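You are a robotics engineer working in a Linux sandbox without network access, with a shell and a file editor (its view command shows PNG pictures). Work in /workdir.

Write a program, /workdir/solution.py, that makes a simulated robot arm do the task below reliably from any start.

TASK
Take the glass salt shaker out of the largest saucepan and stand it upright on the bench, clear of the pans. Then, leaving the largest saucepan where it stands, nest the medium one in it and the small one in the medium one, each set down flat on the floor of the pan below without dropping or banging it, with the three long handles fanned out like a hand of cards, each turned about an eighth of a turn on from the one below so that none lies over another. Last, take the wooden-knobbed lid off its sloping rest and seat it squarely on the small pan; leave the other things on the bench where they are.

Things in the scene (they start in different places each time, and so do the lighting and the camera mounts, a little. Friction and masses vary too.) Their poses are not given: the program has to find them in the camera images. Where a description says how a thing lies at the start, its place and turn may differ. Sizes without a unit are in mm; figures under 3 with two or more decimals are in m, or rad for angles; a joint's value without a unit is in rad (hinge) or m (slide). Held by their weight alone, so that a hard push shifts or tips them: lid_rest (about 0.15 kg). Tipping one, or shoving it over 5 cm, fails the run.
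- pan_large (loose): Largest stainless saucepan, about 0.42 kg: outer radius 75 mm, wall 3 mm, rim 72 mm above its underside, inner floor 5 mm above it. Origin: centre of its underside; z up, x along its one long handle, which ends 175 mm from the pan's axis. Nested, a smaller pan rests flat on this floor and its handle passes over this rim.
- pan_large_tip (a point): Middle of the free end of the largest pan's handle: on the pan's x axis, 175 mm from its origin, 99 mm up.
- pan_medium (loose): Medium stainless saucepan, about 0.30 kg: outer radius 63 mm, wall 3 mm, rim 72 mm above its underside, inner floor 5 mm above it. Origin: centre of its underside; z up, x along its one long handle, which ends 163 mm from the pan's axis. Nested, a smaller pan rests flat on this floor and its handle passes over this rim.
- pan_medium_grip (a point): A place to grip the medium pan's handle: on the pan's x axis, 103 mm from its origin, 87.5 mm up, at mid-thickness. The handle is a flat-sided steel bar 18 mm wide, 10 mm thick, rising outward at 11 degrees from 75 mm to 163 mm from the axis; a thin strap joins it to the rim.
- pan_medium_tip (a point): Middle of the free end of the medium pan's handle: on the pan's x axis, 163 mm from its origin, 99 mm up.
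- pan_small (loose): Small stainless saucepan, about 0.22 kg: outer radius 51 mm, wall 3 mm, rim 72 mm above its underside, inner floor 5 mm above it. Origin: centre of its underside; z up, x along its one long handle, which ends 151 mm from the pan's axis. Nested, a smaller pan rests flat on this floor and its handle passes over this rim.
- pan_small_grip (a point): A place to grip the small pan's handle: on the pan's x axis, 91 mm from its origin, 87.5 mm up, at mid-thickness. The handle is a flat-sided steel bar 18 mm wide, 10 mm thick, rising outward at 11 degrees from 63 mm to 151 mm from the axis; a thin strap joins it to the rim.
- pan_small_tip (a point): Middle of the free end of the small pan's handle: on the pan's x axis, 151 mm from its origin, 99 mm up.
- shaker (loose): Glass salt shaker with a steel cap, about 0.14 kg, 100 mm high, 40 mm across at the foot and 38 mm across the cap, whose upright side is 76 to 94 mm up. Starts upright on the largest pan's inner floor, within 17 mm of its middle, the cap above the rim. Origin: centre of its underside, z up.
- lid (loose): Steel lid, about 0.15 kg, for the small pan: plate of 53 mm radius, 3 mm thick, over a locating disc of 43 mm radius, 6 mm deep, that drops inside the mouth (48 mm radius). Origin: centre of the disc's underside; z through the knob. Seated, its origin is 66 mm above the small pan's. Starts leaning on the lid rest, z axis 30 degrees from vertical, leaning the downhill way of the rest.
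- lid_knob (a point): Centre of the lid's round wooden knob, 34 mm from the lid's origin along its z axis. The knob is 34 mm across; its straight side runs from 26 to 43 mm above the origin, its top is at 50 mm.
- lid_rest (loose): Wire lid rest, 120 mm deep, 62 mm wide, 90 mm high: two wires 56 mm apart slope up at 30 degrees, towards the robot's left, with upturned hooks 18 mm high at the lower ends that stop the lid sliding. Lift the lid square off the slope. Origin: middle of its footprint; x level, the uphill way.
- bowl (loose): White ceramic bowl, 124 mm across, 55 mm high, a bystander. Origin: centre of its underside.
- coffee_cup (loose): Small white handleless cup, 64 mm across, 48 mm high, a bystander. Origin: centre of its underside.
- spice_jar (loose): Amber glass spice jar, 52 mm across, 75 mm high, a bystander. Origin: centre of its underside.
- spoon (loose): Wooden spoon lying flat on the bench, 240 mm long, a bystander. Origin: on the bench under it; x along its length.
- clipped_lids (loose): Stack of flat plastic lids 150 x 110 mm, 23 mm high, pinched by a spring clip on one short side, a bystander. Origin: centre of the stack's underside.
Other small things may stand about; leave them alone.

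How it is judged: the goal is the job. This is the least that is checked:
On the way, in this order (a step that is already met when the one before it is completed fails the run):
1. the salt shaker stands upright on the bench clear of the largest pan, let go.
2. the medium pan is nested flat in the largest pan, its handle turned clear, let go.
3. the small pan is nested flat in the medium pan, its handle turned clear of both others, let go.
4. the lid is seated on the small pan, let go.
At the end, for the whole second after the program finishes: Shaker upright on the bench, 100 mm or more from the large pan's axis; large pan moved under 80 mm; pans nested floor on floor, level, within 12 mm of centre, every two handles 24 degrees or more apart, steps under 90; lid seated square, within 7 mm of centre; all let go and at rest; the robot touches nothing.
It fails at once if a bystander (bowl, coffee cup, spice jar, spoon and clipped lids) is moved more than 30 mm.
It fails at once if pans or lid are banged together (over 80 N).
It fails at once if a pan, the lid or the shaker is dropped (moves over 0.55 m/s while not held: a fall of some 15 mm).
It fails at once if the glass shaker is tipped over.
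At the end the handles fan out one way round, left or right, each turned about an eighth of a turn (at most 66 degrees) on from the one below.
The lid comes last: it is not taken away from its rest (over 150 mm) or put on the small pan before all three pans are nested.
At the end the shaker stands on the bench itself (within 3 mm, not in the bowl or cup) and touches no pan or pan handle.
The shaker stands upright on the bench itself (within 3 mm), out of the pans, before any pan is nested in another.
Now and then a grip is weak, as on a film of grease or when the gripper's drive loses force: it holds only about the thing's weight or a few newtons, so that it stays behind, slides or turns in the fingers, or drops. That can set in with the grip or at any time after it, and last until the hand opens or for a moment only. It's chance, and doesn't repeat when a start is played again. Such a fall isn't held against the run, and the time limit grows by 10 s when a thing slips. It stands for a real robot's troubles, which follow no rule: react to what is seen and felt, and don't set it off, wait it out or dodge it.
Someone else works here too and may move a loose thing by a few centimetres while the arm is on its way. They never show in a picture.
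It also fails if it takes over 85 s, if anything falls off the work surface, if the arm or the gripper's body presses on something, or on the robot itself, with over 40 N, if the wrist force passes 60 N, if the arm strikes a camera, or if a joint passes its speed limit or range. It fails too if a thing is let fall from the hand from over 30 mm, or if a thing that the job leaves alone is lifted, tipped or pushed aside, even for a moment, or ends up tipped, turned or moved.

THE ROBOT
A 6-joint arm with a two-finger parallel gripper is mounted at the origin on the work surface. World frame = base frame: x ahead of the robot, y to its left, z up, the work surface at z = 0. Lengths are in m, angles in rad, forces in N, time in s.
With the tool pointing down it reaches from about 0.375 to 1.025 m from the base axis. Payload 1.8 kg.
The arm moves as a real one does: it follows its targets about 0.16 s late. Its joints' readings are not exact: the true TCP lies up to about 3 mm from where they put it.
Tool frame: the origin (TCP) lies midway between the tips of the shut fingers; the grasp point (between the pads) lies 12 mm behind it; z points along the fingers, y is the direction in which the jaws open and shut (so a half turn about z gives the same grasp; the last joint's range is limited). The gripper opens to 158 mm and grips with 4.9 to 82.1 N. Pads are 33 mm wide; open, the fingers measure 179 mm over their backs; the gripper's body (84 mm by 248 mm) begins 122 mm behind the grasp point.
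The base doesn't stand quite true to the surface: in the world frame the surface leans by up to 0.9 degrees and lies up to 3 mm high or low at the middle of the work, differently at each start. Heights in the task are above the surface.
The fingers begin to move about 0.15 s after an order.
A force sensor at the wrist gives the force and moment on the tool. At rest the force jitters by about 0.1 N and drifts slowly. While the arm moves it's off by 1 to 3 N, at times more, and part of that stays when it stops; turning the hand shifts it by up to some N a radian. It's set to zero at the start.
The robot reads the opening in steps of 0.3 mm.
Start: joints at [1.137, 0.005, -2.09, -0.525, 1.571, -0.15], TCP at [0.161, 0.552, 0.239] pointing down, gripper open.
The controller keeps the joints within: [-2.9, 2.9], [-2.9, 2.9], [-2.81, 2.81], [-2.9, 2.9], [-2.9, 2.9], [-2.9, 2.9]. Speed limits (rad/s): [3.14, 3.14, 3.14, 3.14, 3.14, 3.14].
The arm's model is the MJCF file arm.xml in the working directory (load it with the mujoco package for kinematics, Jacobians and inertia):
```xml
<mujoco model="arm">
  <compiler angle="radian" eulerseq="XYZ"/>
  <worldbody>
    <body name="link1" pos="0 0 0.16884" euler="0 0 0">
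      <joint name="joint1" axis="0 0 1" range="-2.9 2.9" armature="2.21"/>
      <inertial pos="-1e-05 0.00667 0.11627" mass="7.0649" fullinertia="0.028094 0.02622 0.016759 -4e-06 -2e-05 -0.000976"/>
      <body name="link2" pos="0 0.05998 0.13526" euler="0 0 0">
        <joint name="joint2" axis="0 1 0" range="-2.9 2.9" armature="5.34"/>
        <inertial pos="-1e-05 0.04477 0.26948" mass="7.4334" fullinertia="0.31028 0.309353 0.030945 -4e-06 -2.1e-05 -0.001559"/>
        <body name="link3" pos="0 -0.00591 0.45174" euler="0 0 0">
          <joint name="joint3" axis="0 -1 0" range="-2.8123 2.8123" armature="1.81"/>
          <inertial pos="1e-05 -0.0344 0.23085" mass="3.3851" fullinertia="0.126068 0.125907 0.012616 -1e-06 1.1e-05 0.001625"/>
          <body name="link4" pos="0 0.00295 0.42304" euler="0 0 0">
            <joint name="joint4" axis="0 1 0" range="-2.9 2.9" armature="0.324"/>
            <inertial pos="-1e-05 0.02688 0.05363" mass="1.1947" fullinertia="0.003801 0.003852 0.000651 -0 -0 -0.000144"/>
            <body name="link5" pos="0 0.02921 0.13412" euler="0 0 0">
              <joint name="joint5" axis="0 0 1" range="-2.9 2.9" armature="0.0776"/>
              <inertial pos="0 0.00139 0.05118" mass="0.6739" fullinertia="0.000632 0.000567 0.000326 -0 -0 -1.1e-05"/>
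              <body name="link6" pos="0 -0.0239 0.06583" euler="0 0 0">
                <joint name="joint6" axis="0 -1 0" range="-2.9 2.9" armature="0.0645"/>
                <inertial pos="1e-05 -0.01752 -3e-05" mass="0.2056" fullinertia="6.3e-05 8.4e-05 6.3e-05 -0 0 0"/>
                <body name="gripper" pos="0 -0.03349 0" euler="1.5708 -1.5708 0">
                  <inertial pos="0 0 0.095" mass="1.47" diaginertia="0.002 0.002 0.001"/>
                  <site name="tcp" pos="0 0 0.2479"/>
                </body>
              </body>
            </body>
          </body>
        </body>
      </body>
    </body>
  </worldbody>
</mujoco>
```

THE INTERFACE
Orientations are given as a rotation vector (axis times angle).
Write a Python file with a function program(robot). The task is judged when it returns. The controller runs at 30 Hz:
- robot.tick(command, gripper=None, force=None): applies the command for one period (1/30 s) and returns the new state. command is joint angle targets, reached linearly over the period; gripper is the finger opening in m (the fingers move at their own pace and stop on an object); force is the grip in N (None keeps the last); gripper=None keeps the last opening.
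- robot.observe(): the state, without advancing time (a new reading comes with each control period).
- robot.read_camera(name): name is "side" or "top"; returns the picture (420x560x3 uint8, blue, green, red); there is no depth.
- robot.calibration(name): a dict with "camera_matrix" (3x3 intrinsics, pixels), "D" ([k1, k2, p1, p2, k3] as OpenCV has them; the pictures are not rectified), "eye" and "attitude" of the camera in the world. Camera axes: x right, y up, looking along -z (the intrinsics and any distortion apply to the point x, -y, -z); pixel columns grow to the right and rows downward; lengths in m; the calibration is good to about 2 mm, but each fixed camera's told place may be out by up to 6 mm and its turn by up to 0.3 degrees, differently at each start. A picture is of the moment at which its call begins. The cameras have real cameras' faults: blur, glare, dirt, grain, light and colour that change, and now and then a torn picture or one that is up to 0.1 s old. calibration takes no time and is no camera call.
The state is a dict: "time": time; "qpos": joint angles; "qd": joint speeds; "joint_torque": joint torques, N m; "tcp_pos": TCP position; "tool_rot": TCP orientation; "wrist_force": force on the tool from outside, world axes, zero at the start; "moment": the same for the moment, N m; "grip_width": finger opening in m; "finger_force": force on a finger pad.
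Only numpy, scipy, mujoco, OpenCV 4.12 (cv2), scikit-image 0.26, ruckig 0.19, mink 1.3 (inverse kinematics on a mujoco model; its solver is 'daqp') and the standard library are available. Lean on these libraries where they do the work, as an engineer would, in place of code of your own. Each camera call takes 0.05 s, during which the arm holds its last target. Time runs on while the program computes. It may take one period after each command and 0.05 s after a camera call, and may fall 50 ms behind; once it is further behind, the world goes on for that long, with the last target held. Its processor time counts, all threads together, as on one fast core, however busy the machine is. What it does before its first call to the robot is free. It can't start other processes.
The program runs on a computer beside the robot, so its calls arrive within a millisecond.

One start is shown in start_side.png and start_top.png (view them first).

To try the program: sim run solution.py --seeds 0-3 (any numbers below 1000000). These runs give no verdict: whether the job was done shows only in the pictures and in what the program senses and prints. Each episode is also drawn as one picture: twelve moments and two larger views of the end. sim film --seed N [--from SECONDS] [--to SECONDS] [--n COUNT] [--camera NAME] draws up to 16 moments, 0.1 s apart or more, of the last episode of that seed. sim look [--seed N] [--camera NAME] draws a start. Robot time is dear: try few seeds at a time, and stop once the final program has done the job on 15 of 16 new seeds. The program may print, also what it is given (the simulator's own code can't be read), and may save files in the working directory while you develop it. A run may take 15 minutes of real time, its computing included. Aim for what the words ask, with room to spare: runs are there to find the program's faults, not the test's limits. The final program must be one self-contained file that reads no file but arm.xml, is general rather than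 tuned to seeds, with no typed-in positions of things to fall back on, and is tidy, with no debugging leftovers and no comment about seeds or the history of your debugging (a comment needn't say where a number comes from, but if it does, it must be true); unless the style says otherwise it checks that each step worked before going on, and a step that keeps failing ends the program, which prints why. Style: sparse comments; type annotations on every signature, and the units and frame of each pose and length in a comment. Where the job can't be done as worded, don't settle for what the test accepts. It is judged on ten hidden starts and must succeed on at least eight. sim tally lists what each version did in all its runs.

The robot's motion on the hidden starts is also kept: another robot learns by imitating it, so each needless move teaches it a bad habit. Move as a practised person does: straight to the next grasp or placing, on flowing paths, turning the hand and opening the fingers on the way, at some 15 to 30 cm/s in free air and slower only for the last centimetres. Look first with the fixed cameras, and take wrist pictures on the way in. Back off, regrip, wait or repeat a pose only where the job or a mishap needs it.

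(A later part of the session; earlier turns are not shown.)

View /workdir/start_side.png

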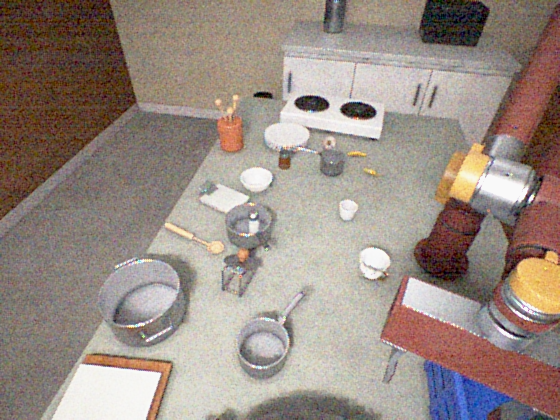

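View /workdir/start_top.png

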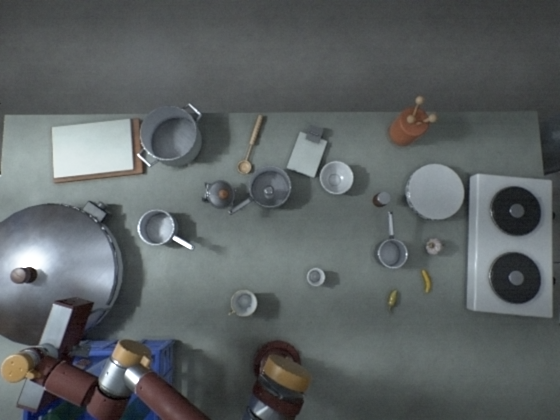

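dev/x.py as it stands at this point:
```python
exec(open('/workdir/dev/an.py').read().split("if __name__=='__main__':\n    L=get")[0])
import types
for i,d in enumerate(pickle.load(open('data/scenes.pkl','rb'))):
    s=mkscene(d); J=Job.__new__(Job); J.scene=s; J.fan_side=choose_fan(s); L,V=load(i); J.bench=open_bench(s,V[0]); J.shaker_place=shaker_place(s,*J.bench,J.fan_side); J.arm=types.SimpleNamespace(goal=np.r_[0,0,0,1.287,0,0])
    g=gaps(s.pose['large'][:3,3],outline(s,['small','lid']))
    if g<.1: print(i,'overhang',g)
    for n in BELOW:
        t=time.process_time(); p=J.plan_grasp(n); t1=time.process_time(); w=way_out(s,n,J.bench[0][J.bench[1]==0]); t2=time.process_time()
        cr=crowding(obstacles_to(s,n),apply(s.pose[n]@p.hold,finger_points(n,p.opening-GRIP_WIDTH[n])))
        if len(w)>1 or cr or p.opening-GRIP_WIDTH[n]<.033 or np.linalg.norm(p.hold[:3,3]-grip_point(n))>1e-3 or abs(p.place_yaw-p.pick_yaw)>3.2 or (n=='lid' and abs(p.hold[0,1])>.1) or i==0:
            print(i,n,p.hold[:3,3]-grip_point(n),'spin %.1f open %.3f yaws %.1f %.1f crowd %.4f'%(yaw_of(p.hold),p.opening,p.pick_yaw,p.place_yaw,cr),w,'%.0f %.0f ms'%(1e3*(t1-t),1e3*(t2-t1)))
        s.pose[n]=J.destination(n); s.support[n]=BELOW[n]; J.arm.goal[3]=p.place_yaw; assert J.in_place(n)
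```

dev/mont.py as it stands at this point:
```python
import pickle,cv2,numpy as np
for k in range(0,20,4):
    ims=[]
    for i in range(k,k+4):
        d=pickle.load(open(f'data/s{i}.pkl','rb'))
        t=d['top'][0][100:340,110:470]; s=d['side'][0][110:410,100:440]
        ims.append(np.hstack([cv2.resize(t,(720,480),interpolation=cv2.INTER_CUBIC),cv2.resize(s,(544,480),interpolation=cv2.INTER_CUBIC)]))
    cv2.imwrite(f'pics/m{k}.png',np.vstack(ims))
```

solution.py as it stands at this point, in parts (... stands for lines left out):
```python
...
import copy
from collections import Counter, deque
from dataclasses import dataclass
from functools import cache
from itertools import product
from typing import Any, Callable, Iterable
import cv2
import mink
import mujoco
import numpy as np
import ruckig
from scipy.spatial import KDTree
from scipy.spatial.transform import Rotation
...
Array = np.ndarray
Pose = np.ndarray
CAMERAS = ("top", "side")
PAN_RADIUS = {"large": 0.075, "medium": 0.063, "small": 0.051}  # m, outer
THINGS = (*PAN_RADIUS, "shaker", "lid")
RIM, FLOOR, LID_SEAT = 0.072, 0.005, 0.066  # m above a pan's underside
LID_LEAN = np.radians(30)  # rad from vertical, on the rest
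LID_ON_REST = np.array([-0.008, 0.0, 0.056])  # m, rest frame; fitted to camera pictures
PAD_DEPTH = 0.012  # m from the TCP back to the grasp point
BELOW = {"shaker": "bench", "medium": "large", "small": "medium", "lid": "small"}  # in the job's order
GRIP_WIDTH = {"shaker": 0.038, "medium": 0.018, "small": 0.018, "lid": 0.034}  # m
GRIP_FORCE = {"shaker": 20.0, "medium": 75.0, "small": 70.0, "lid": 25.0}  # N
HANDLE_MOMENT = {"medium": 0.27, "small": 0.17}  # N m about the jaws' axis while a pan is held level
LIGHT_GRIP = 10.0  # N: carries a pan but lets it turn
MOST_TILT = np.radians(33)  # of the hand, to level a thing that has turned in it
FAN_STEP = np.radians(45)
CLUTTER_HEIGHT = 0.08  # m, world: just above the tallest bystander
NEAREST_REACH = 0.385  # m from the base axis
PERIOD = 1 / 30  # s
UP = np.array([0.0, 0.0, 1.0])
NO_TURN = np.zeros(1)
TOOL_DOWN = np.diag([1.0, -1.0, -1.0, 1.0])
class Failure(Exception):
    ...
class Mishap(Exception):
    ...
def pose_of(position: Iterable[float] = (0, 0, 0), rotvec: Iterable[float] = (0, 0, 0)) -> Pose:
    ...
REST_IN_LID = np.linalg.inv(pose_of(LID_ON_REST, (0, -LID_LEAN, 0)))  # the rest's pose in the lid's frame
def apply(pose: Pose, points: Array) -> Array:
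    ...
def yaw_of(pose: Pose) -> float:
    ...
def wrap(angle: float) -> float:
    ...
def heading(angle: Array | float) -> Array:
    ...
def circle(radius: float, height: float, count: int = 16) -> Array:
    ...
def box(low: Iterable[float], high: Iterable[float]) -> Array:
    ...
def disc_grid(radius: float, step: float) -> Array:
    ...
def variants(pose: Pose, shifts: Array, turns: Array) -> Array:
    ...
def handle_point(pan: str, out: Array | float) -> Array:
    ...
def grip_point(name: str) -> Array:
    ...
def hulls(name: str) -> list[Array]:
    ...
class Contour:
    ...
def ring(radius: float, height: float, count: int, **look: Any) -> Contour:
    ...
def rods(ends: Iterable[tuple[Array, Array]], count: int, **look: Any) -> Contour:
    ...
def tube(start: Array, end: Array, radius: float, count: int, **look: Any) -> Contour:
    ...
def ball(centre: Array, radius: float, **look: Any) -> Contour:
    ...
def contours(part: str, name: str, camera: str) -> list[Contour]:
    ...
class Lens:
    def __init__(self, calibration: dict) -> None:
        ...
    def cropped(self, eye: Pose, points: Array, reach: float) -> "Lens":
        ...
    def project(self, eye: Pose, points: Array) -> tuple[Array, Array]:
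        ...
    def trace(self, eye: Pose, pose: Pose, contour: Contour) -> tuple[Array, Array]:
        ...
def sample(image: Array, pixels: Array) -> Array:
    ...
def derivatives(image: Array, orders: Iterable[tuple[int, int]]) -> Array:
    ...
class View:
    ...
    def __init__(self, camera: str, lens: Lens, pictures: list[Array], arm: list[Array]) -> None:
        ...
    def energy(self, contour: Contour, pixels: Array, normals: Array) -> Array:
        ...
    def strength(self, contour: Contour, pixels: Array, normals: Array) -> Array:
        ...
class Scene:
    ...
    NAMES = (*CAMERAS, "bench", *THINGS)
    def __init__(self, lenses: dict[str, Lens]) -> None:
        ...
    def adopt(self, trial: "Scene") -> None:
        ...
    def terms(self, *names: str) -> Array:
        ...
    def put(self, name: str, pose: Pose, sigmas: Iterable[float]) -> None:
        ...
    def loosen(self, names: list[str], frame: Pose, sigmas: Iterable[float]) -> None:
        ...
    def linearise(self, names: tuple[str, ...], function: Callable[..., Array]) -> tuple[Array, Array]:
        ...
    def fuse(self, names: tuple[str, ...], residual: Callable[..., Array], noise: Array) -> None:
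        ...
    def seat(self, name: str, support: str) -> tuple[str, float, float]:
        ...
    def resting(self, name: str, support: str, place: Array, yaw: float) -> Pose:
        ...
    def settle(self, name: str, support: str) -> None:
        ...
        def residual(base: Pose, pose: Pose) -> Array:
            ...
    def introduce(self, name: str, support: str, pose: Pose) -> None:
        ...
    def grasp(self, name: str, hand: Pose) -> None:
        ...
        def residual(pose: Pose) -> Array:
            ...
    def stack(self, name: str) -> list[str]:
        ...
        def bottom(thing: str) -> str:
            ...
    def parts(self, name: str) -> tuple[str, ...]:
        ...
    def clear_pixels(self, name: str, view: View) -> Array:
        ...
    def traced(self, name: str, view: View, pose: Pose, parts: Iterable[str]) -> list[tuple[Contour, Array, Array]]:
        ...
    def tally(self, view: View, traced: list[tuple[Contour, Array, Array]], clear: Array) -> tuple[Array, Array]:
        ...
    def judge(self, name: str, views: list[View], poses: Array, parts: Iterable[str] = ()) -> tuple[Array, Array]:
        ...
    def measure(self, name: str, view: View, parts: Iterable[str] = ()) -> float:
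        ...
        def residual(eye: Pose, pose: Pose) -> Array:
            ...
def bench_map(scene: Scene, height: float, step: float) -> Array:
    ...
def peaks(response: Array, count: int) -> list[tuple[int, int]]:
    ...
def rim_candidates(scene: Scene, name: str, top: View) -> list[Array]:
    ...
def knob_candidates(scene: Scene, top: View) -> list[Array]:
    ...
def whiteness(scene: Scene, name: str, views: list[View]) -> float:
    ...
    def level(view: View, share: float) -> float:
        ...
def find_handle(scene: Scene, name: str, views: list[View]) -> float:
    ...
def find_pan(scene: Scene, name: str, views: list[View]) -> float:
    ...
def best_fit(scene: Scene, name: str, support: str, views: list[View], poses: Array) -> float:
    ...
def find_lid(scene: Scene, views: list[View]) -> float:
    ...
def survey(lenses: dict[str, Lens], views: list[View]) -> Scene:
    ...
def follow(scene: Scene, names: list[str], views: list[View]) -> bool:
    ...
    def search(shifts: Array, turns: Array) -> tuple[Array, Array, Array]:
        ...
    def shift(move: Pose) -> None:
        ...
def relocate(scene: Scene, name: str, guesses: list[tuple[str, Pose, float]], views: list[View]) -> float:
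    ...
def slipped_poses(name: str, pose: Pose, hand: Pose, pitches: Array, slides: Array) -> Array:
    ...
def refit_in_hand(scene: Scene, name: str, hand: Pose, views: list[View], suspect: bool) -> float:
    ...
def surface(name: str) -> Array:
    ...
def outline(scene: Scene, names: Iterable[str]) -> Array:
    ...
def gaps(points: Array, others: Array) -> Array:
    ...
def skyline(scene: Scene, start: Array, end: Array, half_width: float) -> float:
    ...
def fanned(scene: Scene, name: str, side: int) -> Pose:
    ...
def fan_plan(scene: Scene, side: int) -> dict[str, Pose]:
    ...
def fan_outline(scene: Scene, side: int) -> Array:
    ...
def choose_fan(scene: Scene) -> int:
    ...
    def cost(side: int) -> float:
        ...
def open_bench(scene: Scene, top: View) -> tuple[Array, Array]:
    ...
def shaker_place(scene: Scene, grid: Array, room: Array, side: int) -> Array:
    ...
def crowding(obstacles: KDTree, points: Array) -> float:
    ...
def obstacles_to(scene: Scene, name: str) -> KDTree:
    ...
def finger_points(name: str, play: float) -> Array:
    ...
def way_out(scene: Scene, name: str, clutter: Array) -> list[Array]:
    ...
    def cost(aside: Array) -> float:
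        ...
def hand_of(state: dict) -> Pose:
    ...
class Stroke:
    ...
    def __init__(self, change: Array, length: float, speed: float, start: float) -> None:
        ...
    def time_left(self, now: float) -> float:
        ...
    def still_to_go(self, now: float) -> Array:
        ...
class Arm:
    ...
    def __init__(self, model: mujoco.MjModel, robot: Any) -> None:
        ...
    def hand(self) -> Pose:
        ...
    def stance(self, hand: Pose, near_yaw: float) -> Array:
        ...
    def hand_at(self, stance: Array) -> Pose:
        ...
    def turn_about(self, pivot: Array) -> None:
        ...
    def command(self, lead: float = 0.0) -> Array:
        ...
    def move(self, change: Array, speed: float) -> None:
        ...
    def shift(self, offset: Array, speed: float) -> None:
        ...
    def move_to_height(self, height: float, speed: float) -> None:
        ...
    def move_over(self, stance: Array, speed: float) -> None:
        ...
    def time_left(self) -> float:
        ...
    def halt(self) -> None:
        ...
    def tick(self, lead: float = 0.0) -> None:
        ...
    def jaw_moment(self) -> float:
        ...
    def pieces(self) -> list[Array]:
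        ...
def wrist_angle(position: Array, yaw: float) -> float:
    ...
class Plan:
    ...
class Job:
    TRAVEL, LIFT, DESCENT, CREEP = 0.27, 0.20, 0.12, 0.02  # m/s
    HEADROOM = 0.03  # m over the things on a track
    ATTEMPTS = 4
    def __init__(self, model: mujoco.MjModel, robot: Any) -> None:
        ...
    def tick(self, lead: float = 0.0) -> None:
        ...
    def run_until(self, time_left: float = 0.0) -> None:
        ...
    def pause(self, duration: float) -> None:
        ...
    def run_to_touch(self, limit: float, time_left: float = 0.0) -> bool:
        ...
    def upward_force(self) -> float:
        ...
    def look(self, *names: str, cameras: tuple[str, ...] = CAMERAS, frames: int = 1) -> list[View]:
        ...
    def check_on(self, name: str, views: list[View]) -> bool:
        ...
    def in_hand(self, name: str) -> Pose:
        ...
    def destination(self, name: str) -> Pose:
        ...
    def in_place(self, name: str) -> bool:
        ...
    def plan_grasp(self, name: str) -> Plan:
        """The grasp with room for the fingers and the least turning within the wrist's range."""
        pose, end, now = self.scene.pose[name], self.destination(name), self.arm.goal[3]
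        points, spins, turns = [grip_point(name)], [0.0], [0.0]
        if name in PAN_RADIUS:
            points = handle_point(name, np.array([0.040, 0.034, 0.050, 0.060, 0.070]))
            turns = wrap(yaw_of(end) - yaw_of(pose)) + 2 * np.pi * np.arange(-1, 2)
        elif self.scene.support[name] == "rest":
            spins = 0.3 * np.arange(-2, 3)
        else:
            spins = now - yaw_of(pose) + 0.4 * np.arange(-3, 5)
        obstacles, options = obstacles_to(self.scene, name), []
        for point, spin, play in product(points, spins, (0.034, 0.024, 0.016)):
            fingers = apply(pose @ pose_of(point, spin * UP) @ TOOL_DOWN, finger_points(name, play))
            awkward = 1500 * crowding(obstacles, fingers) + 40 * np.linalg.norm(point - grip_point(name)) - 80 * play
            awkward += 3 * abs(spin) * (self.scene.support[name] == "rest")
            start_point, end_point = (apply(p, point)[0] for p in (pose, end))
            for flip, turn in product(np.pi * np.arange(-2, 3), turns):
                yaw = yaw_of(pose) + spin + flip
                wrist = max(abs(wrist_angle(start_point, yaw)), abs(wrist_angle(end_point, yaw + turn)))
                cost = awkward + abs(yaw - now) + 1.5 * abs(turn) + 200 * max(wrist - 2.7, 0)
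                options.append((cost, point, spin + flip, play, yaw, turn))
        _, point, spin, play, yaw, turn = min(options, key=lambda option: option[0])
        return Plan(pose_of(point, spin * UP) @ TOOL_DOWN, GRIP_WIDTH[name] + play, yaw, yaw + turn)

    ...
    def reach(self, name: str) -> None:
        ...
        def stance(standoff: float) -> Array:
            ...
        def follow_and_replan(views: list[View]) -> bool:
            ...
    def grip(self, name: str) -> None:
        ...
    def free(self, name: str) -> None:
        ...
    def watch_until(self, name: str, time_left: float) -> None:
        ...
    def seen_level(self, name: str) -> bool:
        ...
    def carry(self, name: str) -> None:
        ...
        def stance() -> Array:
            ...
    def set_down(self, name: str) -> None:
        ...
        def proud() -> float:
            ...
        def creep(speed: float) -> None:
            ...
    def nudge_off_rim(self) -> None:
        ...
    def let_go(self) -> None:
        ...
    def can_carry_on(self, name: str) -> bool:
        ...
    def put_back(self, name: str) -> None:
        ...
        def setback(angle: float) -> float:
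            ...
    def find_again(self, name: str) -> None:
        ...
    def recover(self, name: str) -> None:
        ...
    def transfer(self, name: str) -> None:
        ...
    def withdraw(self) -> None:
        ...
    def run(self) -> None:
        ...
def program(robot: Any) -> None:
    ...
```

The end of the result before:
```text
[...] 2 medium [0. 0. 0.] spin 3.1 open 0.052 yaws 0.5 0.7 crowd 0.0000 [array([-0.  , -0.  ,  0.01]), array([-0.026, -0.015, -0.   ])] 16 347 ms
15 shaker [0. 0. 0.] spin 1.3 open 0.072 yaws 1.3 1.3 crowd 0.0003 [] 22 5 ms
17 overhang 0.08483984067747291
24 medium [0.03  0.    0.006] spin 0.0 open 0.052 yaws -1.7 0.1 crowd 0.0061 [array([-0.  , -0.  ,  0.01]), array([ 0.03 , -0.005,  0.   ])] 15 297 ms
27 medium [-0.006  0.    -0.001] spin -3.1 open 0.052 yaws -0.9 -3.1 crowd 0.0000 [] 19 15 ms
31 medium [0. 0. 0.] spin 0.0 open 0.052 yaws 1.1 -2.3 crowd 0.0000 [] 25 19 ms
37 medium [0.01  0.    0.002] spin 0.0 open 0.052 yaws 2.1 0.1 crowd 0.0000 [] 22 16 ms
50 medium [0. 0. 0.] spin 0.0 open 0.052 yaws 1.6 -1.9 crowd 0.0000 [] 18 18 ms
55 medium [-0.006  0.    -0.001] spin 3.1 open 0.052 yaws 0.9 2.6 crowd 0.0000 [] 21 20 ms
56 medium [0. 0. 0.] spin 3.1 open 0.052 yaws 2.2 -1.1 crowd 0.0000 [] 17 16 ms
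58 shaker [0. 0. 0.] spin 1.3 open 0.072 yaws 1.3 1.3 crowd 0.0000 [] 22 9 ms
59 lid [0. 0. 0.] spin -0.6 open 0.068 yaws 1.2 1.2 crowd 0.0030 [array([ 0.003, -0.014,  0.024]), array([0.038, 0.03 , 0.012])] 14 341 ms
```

```bash
cd /workdir; python - <<'E'
s=open('dev/c_job.py').read()
s=s.replace("1500 * crowding(obstacles, fingers)","200 * crowding(obstacles, fingers[:, None])")
open('dev/c_job.py','w').write(s)
E
cat dev/a_vision.py dev/b_motion.py dev/c_job.py > solution.py; OPENBLAS_NUM_THREADS=1 python dev/x.py | grep -E "^(24|59|18|0) "
for s in 103 104 105 138 139; do sim look --seed $s --camera top >/dev/null; python - <<E
import cv2,pickle,numpy as np
a=cv2.imread('pics/look_$s.png',0); f=lambda x:cv2.Laplacian(cv2.GaussianBlur(x.astype(np.float32),(0,0),2),-1).ravel()
print($s,max((np.corrcoef(f(a),f(pickle.load(open(f'data/s{i}.pkl','rb'))['top'][0][...,1]))[0,1],i) for i in range(20,60)))
E
done
```

```text
0 shaker [0. 0. 0.] spin 1.3 open 0.072 yaws 1.3 1.3 crowd 0.0008 [] 28 10 ms
0 medium [0. 0. 0.] spin 3.1 open 0.052 yaws 2.6 1.5 crowd 0.0000 [] 25 19 ms
0 small [0. 0. 0.] spin 0.0 open 0.052 yaws -0.8 -2.5 crowd 0.0000 [] 23 19 ms
0 lid [0. 0. 0.] spin -3.1 open 0.068 yaws -1.6 -1.6 crowd 0.0000 [array([ 0.   , -0.014,  0.024])] 16 20 ms
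24 medium [0.03  0.    0.006] spin 0.0 open 0.034 yaws -1.7 0.1 crowd 0.0062 [array([-0.  , -0.  ,  0.01]), array([ 0.03 , -0.005,  0.   ])] 21 281 ms
59 lid [0. 0. 0.] spin -0.6 open 0.068 yaws 1.2 1.2 crowd 0.0030 [array([ 0.003, -0.014,  0.024]), array([0.038, 0.03 , 0.012])] 16 317 ms
[ WARN:0@0.022] global loadsave.cpp:275 findDecoder imread_('pics/look_103.png'): can't open/read file: check file path/integrity
Traceback (most recent call last):
  File "<stdin>", line 3, in <module>
  File "<stdin>", line 3, in <genexpr>
  File "<stdin>", line 2, in <lambda>
AttributeError: 'NoneType' object has no attribute 'astype'
[ WARN:0@0.023] global loadsave.cpp:275 findDecoder imread_('pics/look_104.png'): can't open/read file: check file path/integrity
Traceback (most recent call last):
  File "<stdin>", line 3, in <module>
  File "<stdin>", line 3, in <genexpr>
  File "<stdin>", line 2, in <lambda>
AttributeError: 'NoneType' object has no attribute 'astype'
[ WARN:0@0.026] global loadsave.cpp:275 findDecoder imread_('pics/look_105.png'): can't open/read file: check file path/integrity
Traceback (most recent call last):
  File "<stdin>", line 3, in <module>
  File "<stdin>", line 3, in <genexpr>
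  File "<stdin>", line 2, in <lambda>
AttributeError: 'NoneType' object has no attribute 'astype'
[ WARN:0@0.023] global loadsave.cpp:275 findDecoder imread_('pics/look_138.png'): can't open/read file: check file path/integrity
Traceback (most recent call last):
  File "<stdin>", line 3, in <module>
  File "<stdin>", line 3, in <genexpr>
  File "<stdin>", line 2, in <lambda>
AttributeError: 'NoneType' object has no attribute 'astype'
[ WARN:0@0.030] global loadsave.cpp:275 findDecoder imread_('pics/look_139.png'): can't open/read file: check file path/integrity
Traceback (most recent call last):
  File "<stdin>", line 3, in <module>
  File "<stdin>", line 3, in <genexpr>
  File "<stdin>", line 2, in <lambda>
AttributeError: 'NoneType' object has no attribute 'astype'
```

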